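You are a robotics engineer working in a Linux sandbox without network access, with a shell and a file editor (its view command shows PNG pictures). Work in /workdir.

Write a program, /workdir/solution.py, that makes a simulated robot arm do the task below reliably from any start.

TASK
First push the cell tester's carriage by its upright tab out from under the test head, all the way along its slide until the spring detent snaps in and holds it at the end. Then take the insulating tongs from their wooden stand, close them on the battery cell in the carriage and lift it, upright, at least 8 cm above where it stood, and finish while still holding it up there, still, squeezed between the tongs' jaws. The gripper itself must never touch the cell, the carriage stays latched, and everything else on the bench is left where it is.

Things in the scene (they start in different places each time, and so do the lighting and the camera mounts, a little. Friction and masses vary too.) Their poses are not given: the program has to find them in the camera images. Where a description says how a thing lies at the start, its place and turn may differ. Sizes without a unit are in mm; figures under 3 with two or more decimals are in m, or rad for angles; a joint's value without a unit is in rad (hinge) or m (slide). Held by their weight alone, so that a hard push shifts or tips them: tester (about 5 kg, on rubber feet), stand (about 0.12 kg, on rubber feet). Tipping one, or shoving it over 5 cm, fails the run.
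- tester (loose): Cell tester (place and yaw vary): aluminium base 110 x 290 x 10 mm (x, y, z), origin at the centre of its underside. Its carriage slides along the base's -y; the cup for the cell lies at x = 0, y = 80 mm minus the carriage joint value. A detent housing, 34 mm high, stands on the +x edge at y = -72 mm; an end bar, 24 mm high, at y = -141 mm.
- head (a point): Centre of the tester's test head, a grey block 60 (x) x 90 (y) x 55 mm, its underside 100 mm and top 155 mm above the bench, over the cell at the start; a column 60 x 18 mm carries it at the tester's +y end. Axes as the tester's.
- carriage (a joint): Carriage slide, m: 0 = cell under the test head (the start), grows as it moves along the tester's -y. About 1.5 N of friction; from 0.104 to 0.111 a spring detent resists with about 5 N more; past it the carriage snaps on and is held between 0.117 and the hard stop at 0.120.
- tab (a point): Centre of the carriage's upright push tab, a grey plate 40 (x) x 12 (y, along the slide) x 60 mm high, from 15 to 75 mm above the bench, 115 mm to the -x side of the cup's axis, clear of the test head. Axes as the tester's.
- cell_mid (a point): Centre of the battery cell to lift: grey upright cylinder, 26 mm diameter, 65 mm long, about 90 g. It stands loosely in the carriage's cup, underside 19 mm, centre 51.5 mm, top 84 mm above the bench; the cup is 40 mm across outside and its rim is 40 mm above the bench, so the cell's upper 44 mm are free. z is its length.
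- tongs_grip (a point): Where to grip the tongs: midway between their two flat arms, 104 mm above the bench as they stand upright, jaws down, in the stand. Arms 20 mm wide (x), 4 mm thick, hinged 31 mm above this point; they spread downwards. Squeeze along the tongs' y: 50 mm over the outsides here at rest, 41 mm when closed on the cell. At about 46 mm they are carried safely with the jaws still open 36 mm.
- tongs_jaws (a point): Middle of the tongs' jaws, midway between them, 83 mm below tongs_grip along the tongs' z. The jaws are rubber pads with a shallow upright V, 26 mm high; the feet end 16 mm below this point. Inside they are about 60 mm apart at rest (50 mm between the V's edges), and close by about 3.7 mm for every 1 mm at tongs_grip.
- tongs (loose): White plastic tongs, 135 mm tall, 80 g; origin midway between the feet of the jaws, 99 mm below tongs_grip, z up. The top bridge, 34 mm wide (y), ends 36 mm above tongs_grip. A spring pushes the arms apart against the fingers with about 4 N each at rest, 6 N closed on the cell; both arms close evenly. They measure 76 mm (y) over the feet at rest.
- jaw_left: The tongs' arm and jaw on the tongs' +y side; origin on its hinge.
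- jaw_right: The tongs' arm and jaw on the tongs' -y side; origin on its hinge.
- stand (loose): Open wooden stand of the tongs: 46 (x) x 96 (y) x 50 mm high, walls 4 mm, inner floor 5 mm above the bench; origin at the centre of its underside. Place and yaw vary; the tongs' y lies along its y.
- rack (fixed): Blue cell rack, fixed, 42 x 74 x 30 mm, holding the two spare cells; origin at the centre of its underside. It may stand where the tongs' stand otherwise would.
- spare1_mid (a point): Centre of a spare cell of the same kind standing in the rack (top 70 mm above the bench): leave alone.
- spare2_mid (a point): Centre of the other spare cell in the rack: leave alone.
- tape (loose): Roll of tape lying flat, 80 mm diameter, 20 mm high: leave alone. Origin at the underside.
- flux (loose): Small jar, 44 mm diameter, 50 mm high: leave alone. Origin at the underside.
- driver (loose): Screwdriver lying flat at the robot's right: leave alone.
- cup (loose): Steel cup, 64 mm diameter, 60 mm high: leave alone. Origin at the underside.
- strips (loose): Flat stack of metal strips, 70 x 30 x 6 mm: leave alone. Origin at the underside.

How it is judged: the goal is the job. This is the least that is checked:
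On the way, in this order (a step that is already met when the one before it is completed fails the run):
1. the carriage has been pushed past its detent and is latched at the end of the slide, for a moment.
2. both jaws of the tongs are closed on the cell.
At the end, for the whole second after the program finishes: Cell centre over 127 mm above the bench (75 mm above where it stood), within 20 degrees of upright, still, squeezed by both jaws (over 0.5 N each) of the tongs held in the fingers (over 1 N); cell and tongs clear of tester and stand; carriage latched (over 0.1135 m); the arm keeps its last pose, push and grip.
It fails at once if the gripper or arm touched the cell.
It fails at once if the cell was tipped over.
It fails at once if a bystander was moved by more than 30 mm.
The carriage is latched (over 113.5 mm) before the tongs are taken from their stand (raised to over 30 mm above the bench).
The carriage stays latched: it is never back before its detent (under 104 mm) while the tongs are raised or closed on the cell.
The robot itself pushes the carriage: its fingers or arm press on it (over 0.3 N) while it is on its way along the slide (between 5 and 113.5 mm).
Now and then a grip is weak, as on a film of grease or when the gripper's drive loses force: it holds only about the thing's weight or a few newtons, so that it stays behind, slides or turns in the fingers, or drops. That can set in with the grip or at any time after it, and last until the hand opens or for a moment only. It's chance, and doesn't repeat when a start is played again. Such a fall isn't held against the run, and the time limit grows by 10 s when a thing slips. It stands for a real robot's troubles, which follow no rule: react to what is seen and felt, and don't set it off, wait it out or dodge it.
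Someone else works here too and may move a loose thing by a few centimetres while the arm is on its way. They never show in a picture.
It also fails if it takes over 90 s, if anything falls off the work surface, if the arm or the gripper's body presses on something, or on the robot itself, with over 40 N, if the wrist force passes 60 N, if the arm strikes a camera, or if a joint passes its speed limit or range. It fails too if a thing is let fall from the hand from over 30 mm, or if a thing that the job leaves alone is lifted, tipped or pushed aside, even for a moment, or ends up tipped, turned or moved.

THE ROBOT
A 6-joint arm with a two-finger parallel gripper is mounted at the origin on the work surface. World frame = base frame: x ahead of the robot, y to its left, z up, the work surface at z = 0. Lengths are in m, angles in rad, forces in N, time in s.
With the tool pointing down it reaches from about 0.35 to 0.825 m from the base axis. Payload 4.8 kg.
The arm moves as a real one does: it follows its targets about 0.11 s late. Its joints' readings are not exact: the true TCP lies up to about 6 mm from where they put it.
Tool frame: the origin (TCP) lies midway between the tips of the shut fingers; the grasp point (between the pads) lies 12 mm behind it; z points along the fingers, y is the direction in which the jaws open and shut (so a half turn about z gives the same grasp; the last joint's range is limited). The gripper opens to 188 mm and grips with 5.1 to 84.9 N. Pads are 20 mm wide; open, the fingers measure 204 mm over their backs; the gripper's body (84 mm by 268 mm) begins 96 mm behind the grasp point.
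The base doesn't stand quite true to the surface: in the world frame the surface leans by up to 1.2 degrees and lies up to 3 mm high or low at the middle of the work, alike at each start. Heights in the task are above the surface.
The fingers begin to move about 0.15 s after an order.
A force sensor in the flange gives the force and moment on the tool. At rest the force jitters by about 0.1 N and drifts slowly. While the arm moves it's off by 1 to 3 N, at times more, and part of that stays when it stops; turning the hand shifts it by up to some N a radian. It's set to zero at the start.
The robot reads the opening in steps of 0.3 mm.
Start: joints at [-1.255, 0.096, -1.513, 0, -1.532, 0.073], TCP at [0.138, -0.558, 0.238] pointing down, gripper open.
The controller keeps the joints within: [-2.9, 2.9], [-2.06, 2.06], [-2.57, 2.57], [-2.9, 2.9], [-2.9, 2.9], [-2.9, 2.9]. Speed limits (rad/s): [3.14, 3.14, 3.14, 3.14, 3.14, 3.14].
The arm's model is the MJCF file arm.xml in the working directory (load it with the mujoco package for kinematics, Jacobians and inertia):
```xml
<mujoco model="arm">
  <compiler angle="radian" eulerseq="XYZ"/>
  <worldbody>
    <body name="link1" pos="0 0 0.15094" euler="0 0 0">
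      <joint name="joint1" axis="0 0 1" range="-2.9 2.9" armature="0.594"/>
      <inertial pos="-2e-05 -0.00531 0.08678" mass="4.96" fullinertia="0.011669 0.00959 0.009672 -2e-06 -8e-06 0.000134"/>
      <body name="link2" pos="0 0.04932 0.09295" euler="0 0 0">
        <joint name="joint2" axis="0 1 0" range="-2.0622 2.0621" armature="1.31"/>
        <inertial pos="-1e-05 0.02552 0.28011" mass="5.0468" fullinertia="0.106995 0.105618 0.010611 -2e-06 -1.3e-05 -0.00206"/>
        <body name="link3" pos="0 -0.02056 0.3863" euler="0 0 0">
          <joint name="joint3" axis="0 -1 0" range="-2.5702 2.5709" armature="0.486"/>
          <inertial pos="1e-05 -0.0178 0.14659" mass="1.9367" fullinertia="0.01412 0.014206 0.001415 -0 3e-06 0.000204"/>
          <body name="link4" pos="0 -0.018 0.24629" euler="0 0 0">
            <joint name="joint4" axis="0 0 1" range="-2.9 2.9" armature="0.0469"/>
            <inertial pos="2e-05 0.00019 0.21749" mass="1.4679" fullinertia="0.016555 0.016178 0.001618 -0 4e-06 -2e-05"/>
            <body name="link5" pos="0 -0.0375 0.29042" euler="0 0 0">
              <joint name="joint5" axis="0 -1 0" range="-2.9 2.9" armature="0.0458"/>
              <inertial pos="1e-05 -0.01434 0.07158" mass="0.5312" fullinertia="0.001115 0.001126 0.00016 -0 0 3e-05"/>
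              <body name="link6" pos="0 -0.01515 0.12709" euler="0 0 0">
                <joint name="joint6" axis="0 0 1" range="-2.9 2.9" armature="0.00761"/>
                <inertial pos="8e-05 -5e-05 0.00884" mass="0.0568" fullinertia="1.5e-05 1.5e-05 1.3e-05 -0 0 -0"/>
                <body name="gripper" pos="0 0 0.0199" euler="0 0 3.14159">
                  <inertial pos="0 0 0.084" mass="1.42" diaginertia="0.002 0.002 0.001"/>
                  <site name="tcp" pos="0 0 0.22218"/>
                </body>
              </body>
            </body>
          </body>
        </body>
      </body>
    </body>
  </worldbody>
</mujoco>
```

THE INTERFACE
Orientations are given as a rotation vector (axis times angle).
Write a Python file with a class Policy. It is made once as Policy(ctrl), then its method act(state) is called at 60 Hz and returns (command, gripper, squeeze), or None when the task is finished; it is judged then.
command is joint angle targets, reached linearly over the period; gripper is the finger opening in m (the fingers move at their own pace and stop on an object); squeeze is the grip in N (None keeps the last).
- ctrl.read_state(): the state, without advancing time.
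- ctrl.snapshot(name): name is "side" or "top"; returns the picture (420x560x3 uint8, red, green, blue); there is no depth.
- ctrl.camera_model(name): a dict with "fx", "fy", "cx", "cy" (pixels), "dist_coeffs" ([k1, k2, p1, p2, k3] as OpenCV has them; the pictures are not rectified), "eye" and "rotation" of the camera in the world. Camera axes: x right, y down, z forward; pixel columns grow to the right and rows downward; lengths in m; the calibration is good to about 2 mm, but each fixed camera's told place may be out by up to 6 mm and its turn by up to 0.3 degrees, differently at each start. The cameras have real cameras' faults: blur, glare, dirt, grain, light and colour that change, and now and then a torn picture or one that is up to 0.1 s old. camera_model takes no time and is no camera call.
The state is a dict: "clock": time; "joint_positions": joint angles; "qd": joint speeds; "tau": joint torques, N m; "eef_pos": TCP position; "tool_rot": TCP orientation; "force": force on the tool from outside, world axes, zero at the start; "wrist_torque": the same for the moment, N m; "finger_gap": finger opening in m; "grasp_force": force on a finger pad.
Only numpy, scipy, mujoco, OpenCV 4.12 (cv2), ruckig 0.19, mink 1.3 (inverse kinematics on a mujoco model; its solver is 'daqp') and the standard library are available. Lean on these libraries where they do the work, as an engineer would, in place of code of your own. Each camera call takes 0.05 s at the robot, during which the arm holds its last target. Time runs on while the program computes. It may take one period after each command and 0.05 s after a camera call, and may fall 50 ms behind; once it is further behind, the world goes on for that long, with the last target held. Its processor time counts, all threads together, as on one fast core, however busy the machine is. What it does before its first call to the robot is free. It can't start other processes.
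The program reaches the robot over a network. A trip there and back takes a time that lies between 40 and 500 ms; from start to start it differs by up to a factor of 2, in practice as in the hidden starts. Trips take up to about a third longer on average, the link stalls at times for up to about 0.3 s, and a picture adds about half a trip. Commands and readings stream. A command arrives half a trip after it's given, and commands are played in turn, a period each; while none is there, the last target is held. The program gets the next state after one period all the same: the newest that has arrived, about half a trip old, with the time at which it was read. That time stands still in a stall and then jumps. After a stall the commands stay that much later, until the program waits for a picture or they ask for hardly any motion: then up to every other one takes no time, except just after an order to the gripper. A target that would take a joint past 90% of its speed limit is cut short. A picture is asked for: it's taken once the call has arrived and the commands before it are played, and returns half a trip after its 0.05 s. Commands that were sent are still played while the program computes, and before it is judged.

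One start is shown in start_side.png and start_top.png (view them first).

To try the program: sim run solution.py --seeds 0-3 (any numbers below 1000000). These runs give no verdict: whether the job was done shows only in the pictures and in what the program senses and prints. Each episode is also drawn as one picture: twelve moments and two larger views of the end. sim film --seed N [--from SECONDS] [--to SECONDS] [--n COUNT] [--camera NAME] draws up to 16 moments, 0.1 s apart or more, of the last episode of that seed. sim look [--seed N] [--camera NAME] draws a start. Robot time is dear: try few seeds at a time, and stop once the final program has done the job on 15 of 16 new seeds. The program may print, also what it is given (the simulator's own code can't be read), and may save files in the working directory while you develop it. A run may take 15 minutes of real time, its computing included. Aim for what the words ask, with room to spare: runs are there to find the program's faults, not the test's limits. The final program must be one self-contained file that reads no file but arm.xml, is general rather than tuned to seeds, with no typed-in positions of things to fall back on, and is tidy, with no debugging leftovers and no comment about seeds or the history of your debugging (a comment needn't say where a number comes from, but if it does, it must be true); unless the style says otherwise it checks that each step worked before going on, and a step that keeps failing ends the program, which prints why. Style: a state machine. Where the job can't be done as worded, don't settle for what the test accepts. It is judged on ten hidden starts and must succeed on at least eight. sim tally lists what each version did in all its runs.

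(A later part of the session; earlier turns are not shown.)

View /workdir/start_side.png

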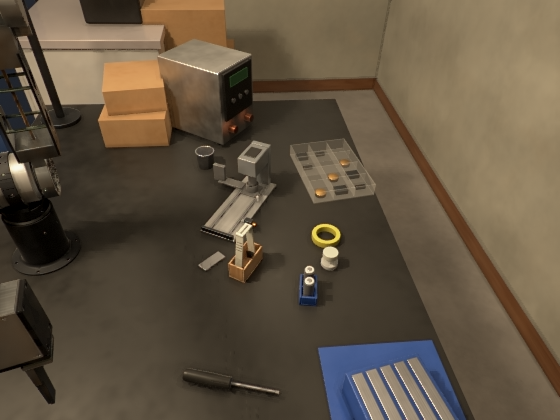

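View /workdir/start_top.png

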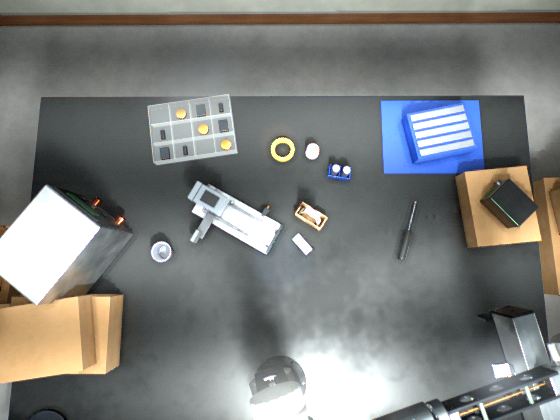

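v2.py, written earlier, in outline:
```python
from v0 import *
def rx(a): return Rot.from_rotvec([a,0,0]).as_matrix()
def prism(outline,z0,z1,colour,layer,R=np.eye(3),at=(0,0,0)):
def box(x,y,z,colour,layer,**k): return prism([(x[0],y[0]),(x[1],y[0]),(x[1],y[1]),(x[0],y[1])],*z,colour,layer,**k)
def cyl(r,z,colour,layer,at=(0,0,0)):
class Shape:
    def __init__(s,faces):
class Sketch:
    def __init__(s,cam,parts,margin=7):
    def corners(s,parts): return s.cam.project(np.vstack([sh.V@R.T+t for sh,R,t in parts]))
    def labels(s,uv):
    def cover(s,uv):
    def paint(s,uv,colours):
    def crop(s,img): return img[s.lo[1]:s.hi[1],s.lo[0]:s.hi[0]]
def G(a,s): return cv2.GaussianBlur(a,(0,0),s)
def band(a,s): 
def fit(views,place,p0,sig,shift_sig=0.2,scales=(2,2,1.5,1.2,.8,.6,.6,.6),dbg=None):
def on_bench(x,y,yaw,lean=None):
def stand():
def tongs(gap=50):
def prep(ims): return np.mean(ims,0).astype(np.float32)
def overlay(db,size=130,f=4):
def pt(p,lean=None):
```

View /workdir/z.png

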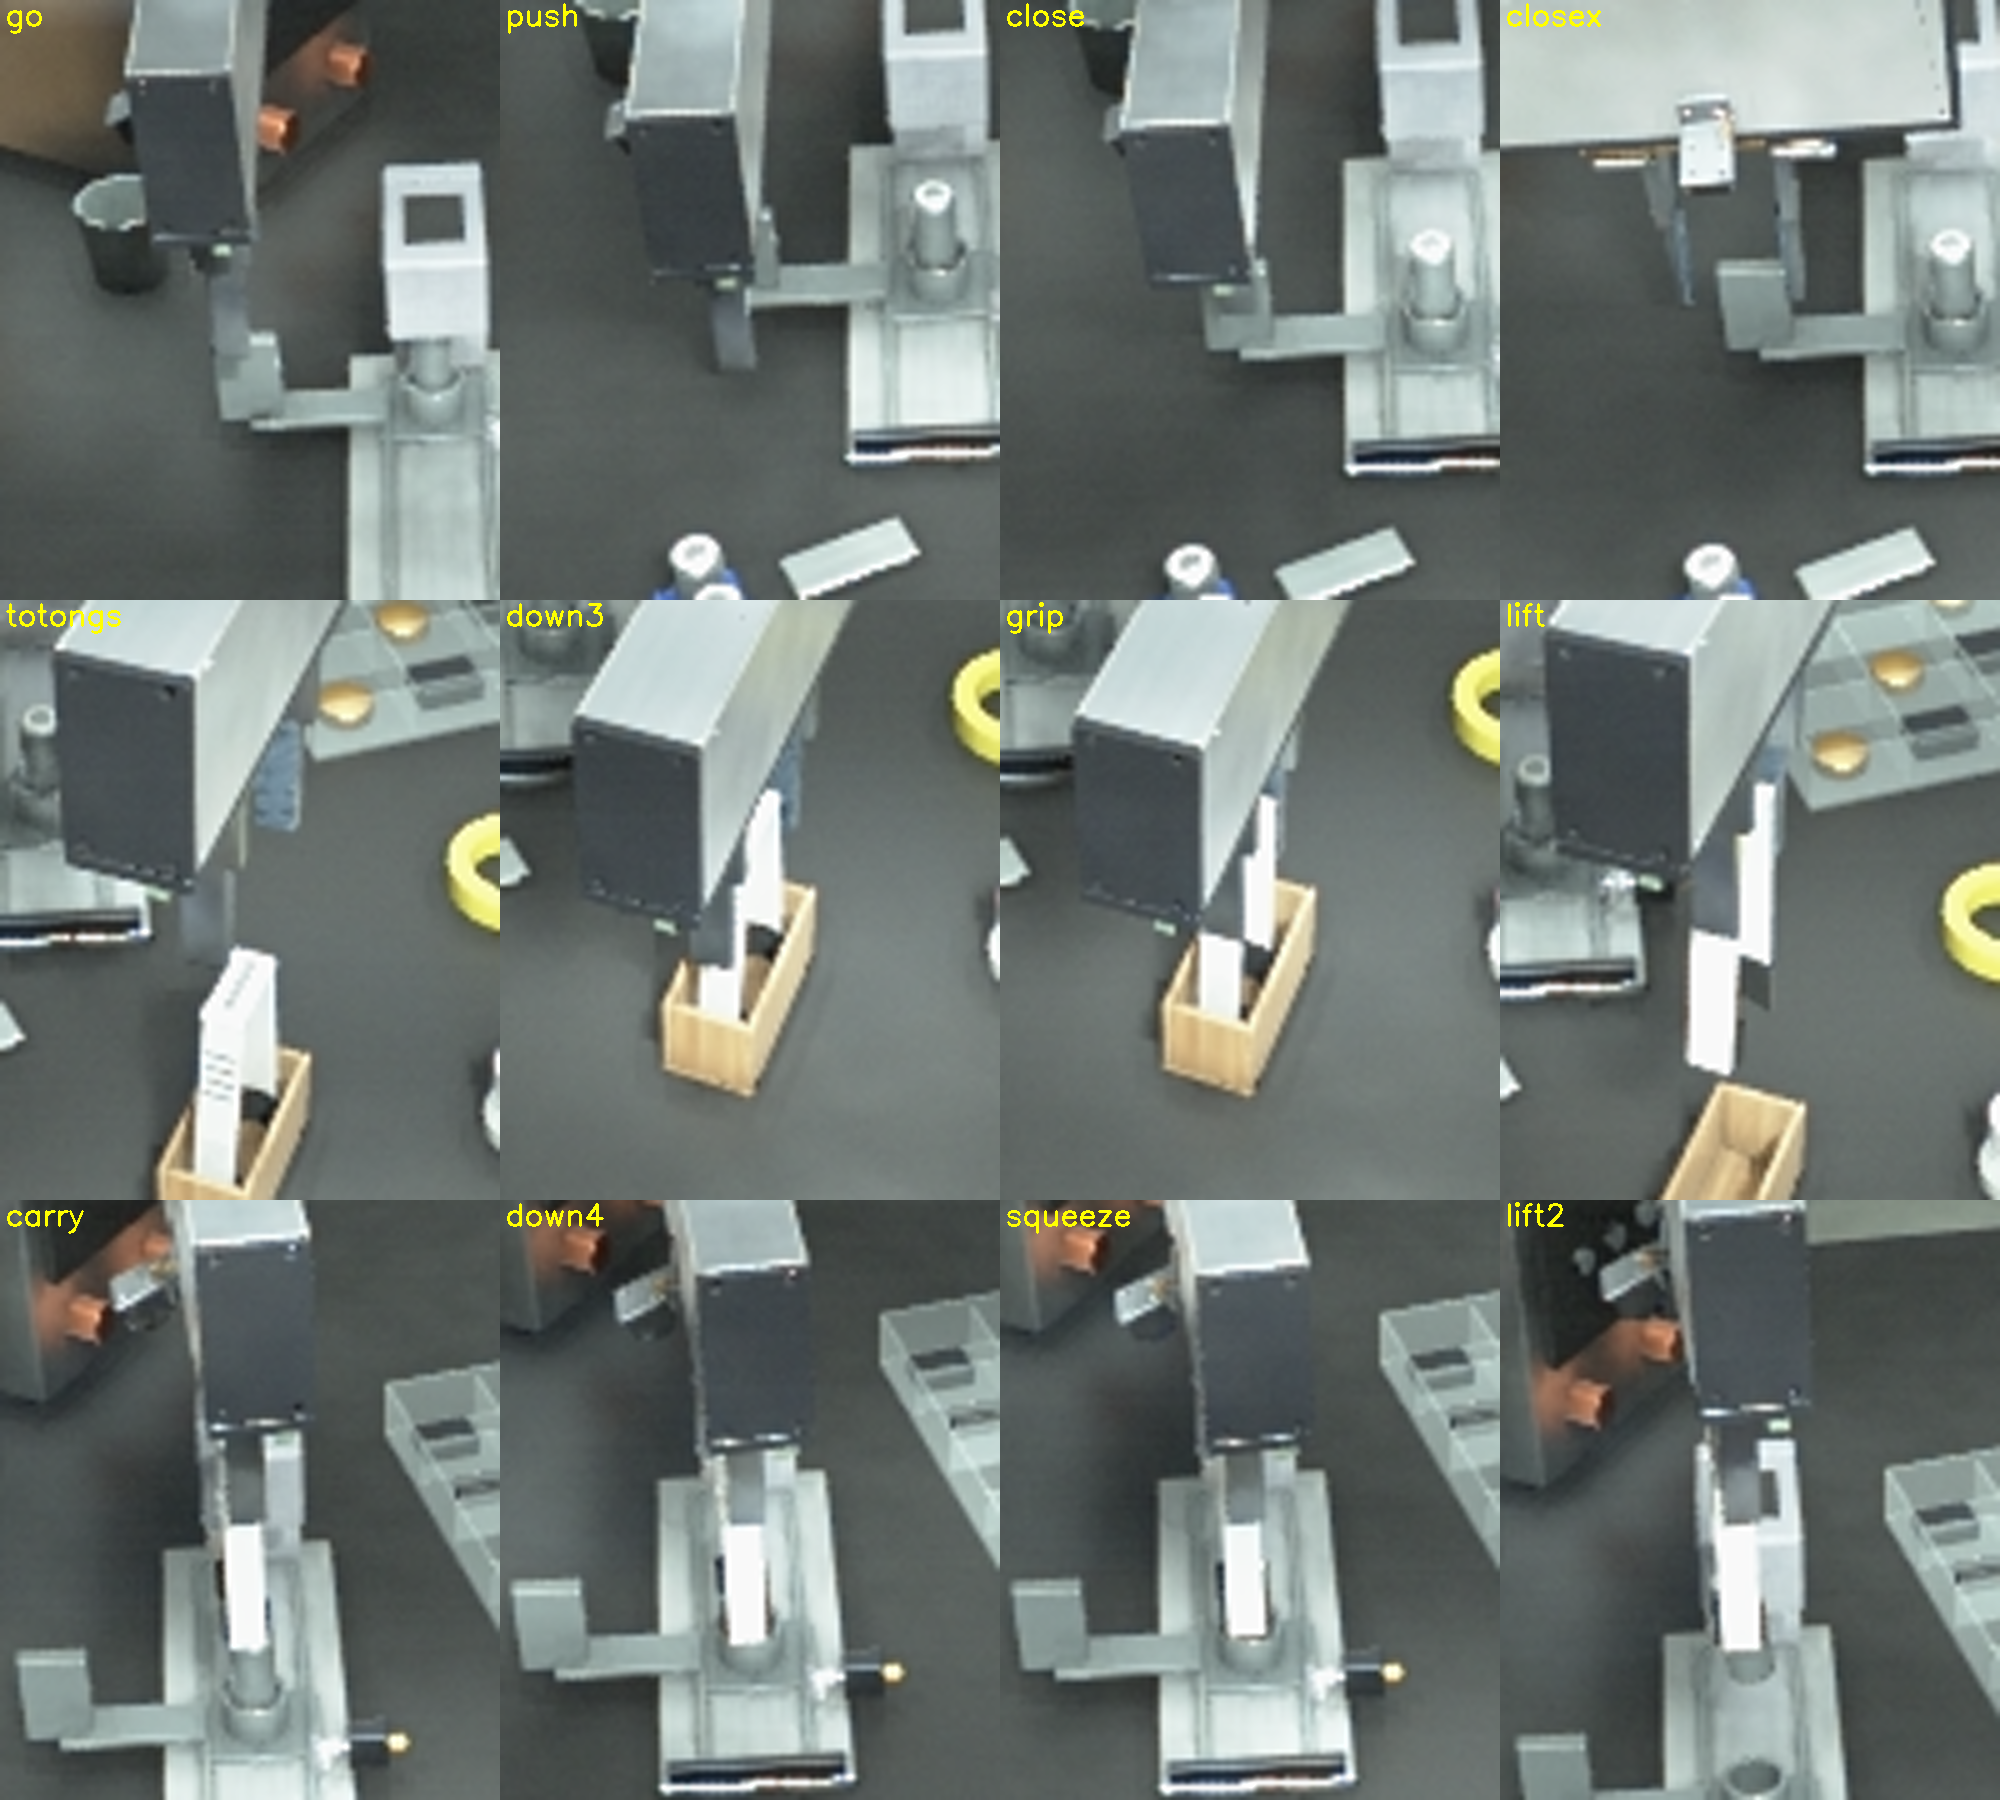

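```bash
cd /workdir; cat > cal4.py <<'E'
from v2 import *
import v2
v2.LEAN[:]=(-.003,-.008,-.018)
np.set_printoptions(suppress=True,linewidth=200,precision=2)
d=pickle.load(open('data/e12.pkl','rb')); cam=Camera(d['cam']['side']); T=d['T']; R,t=on_bench(*T)
img=d['pics'][0]['side'].astype(np.float32)
T2=T.copy(); T2[:2]+=(R@[-.0021,-.0069,0])[:2]
_,sh,inf,_=fit([(cam,img,(-3,-1))],pt,T2,(1e-5,1e-5,1e-5),3,scales=(2,2,1.5,1,1,.6,.6,.6)); print(sh,inf)
D0=dict(bx=42,by=134,z0=108,z1=200,fw=10,ft=8,fz=0)
def hand(d,gap):
    f=box((-d['bx'],d['bx']),(-d['by'],d['by']),(d['z0'],d['z1']),.7,9)
    for i in (2,4): f[i]=(f[i][0],f[i][1],f[i][2]*0+.25,9)
    for s in(-1,1): f+=box((-d['fw'],d['fw']),sorted((s*gap/2,s*(gap/2+d['ft']))),(d['fz'],108),.25,4)[2:]
    return Shape(f)
ims=[]
for p in d['pics'][1:]:
    st=p['st']; Rh=Rot.from_rotvec(st['tool_rot']).as_matrix()@np.diag([1.,-1,-1]); db={}
    def pl(q): return [(hand(dict(zip(D0,q*1e3)),st['finger_gap']*1e3),Rh,st['eef_pos'])]
    q,s2,inf,_=fit([(cam,p['side'].astype(np.float32),sh[0])],pl,np.array(list(D0.values()))*1e-3,[.003,.003,.003,.02,.001,.001,.001],1,scales=(3,3,2,2,1.5,1,1,.6,.6,.6),dbg=db)
    print(p['tag'],q*1e3,s2-sh,inf); ims.append(overlay(db[0],165,3))
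cv2.imwrite('z.png',np.vstack([np.hstack(ims[i:i+4]) for i in(0,4,8)]))
E
python cal4.py
```

View /workdir/z.png

```text
[[-2.88 -2.65]] [0.7363408803939819]
go [ 33.69 131.16 107.17 219.36  10.05   8.02   0.04] [[2.07 0.26]] [0.11973422765731812]
push [ 34.03 131.99 105.73 218.62  10.08   8.26   0.08] [[1.68 0.02]] [0.15553945302963257]
close [ 33.88 131.76 107.29 218.51  10.03   8.03   0.  ] [[ 2.04 -0.19]] [0.15758544206619263]
closex [ 35.85 128.28 110.89 211.85   9.94   7.61   0.13] [[ 0.55 -1.  ]] [0.1834128499031067]
totongs [ 43.95 137.03 110.13 193.45  11.37   8.02  -0.3 ] [[0.12 0.16]] [0.08322054147720337]
down3 [ 40.57 134.17 109.64 201.57  10.23   8.55  -0.52] [[1.89 1.46]] [0.04826396703720093]
grip [ 40.32 136.46 107.9  194.52  10.     8.     0.  ] [[1.19 0.19]] [0.04128152132034302]
lift [ 43.88 134.92 109.84 200.57  11.42   8.54  -0.52] [[0.96 1.46]] [0.06863635778427124]
carry [ 37.13 130.86 112.28 221.13   9.29   8.15  -0.36] [[ 0.49 -0.22]] [0.16269242763519287]
down4 [ 37.71 132.47 110.77 221.1    9.59   8.12  -0.26] [[ 0.73 -0.31]] [0.13136833906173706]
squeeze [ 37.57 131.88 110.46 220.8    9.81   8.13  -0.28] [[ 0.69 -0.34]] [0.13857674598693848]
lift2 [ 40.15 131.94 111.52 220.97  12.08   8.04  -0.16] [[ 1.49 -0.25]] [0.16092878580093384]
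```

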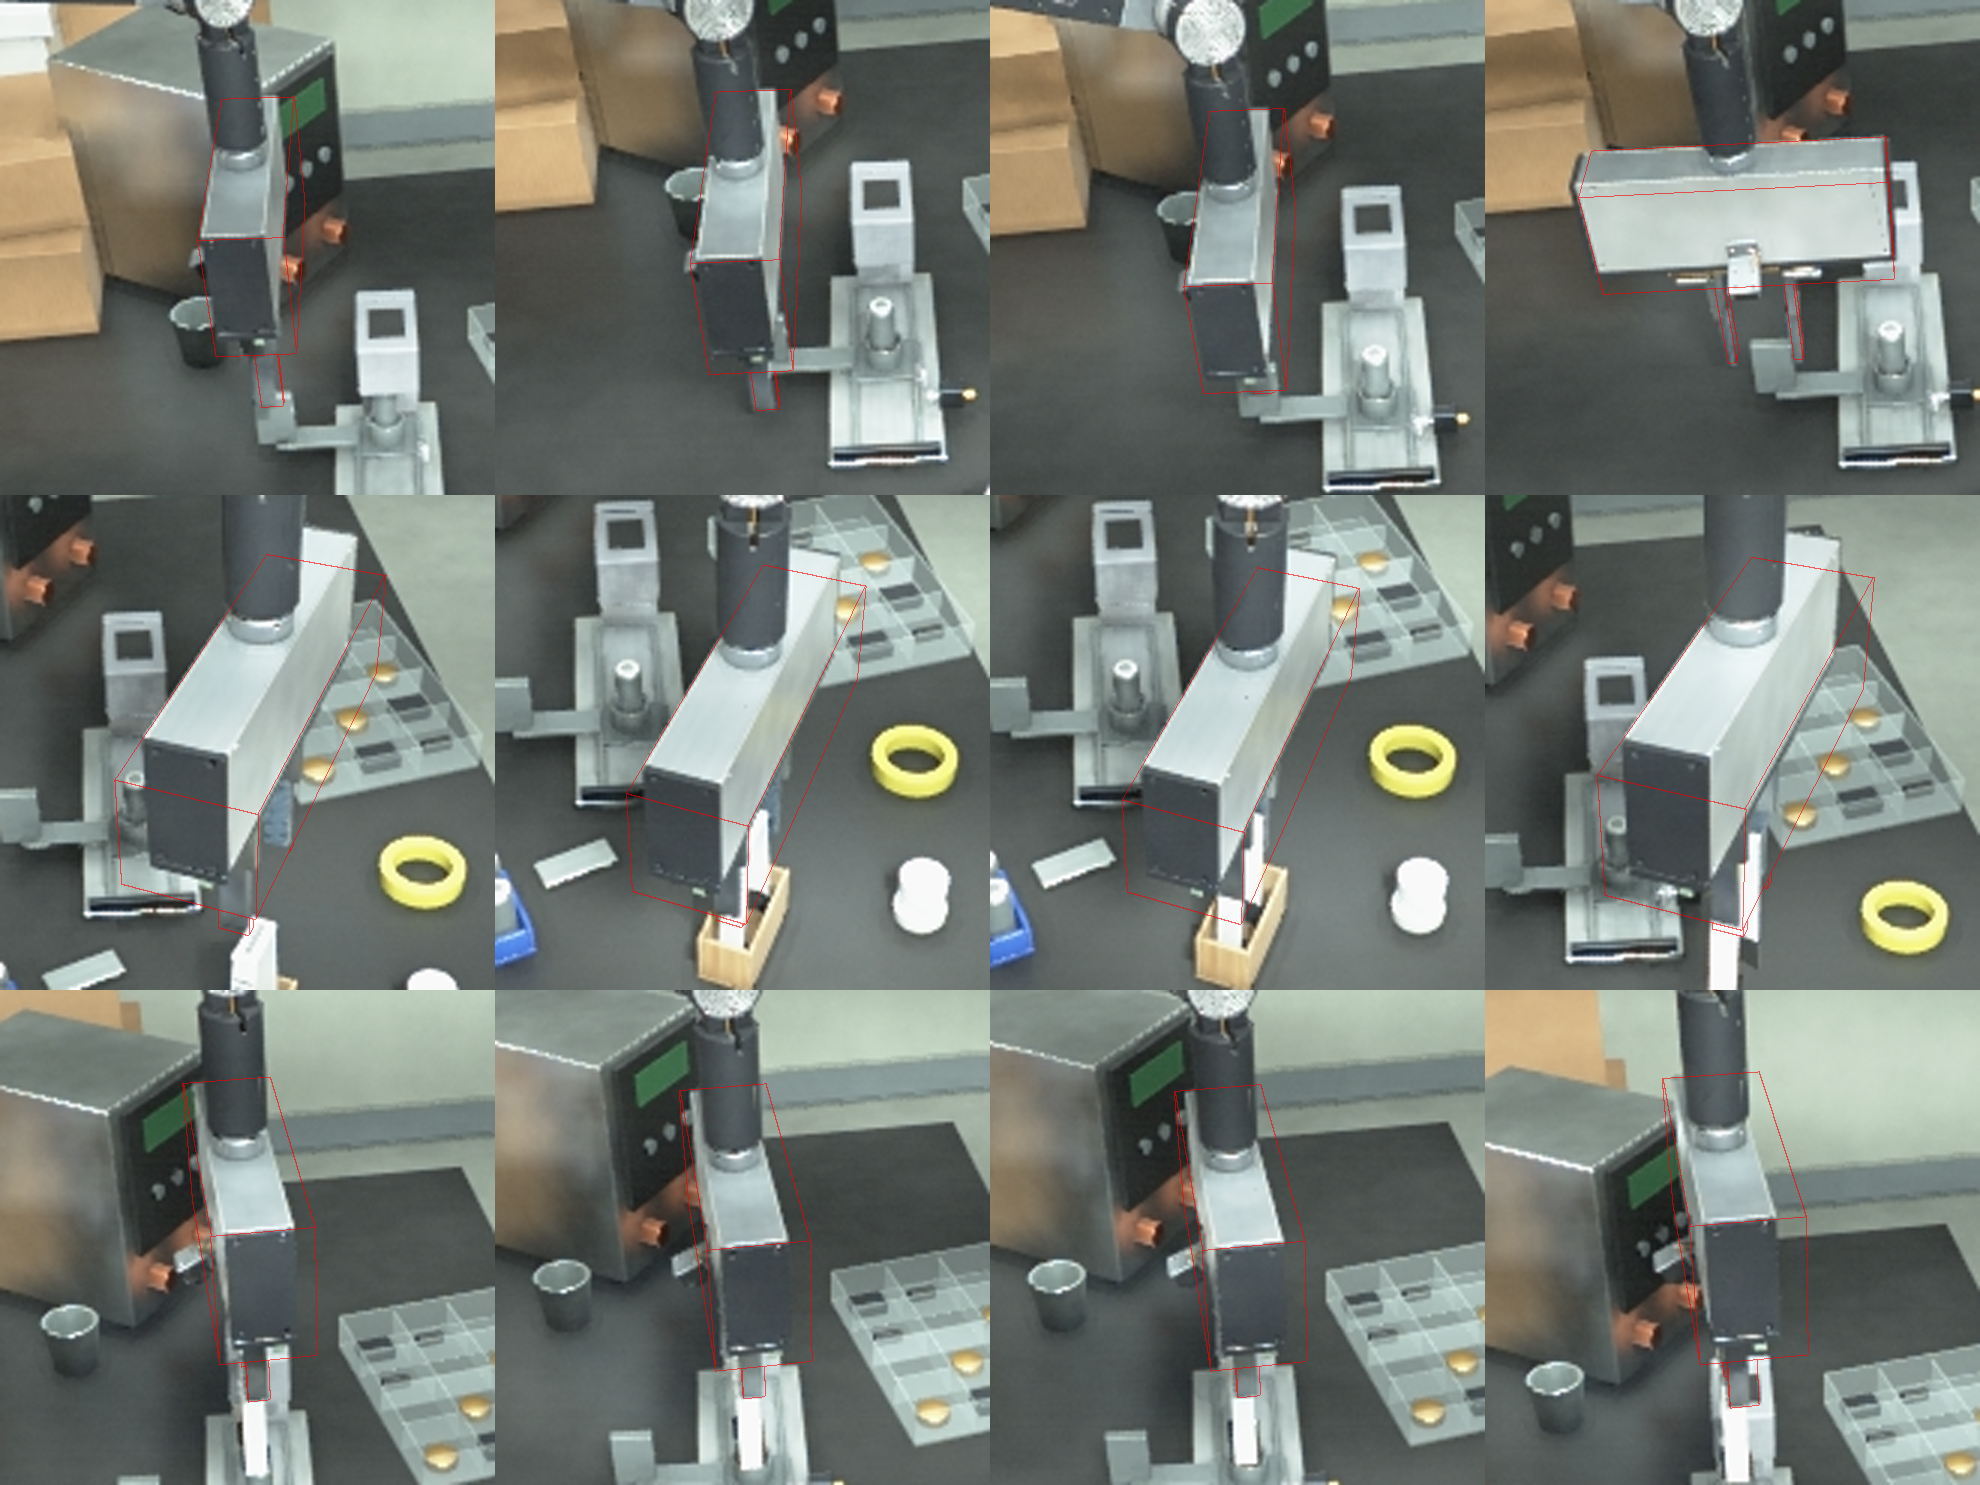

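```bash
cd /workdir; sed -i "s/D0=dict(bx=42,by=134,z0=108,z1=200/D0=dict(bx=28,by=133,z0=118,z1=220/; s/\[.003,.003,.003,.02,.001,.001,.001\],1,scales=(3,3,2,2,1.5/[.003,.002,.005,.005,.002,.001,.002],1,scales=(2,2,1.5,1,1,1/; s/    return Shape(f)/    return Shape(f+cyl(25,(232,330),.25,10))/; s/(d\['fz'\],108)/(d['fz'],118)/" cal4.py; python cal4.py
```

View /workdir/z.png

```text
[[-2.88 -2.65]] [0.7363408803939819]
go [ 26.16 131.72 116.52 214.37   8.93   7.98  -0.21] [[-1.16 -1.77]] [0.4415498375892639]
push [ 26.6  131.49 115.75 212.58   7.87   8.21  -1.58] [[-0.97 -2.42]] [0.5202047228813171]
close [ 26.59 131.47 112.28 212.31   9.97   7.67   1.67] [[-1.13 -2.4 ]] [0.5620895624160767]
closex [ 23.75 129.54 119.16 213.36  12.32   7.44   0.17] [[-0.72 -2.95]] [0.4582812786102295]
totongs [ 25.71 130.16 129.47 221.55   8.85   8.47  -0.83] [[-1.22 -1.13]] [0.4716891646385193]
down3 [ 25.65 127.92 125.96 221.67   9.49   7.01  -1.4 ] [[-0.95 -0.13]] [0.4067295789718628]
grip [ 25.69 128.06 121.9  218.09  10.59   7.34  -1.58] [[-0.94 -1.38]] [0.4283275604248047]
lift [ 25.89 128.47 106.46 223.3   12.91   7.71  -0.73] [[-1.84  0.27]] [0.3359975218772888]
carry [ 25.56 129.74 120.69 215.96   9.47   9.2   -4.32] [[-0.19 -1.78]] [0.4783242344856262]
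down4 [ 25.73 131.17 124.13 214.2    9.59   8.8   -3.29] [[-0.33 -2.42]] [0.5099496841430664]
squeeze [ 25.66 130.77 123.18 214.61   9.82   8.71  -3.34] [[-0.32 -2.24]] [0.5047043561935425]
lift2 [ 25.48 131.08 120.22 217.02  12.46   8.82  -3.76] [[-0.51 -1.78]] [0.39896106719970703]
```

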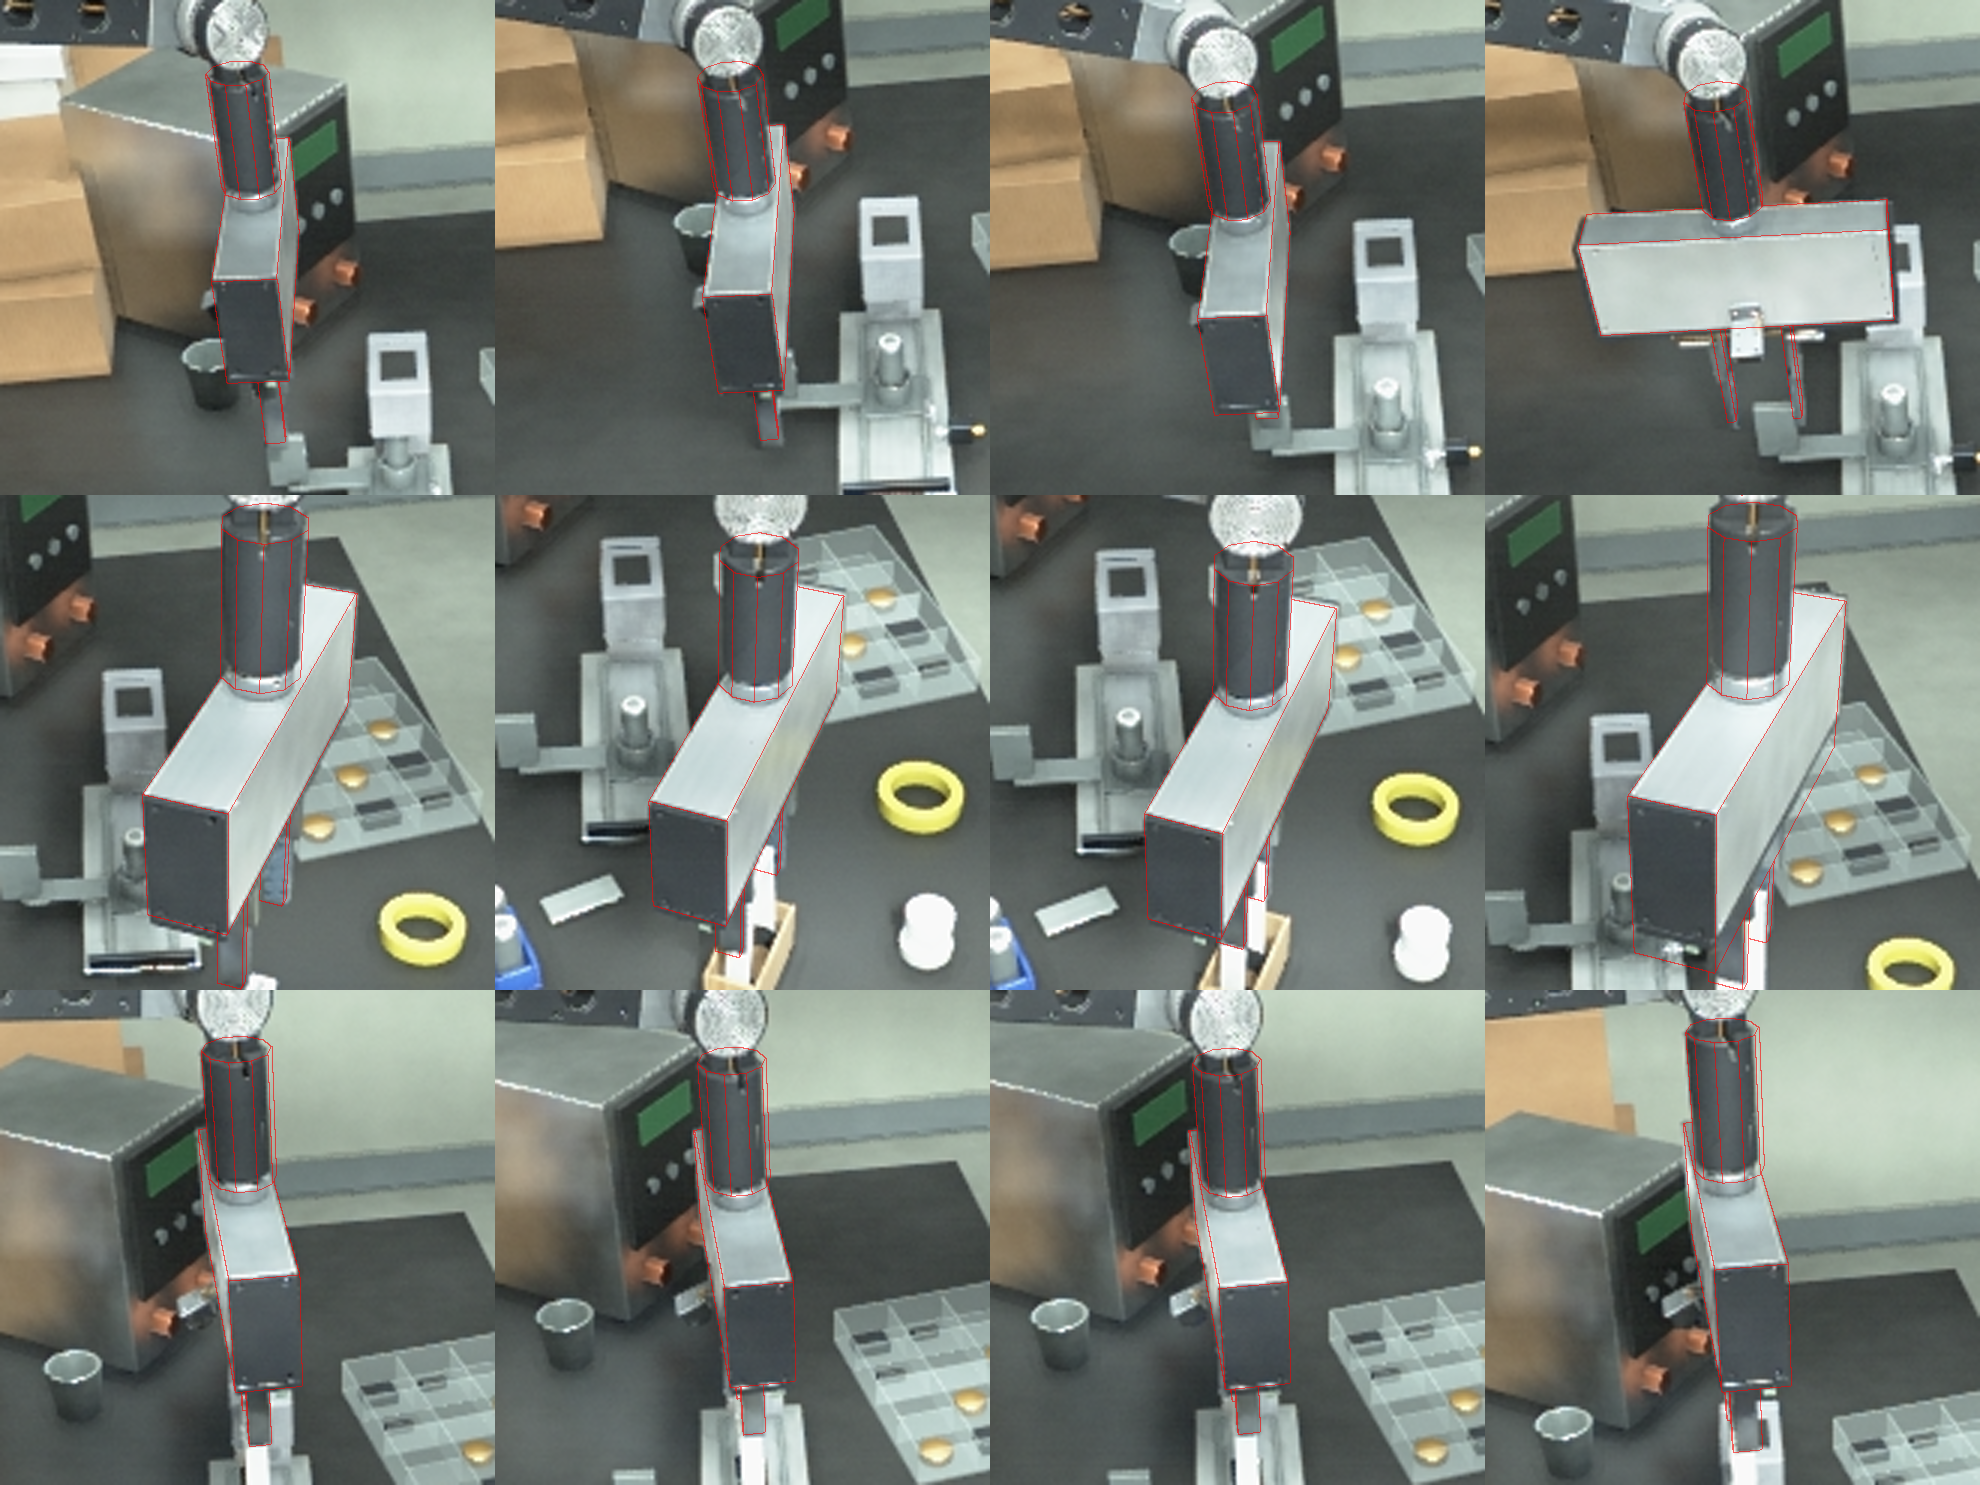

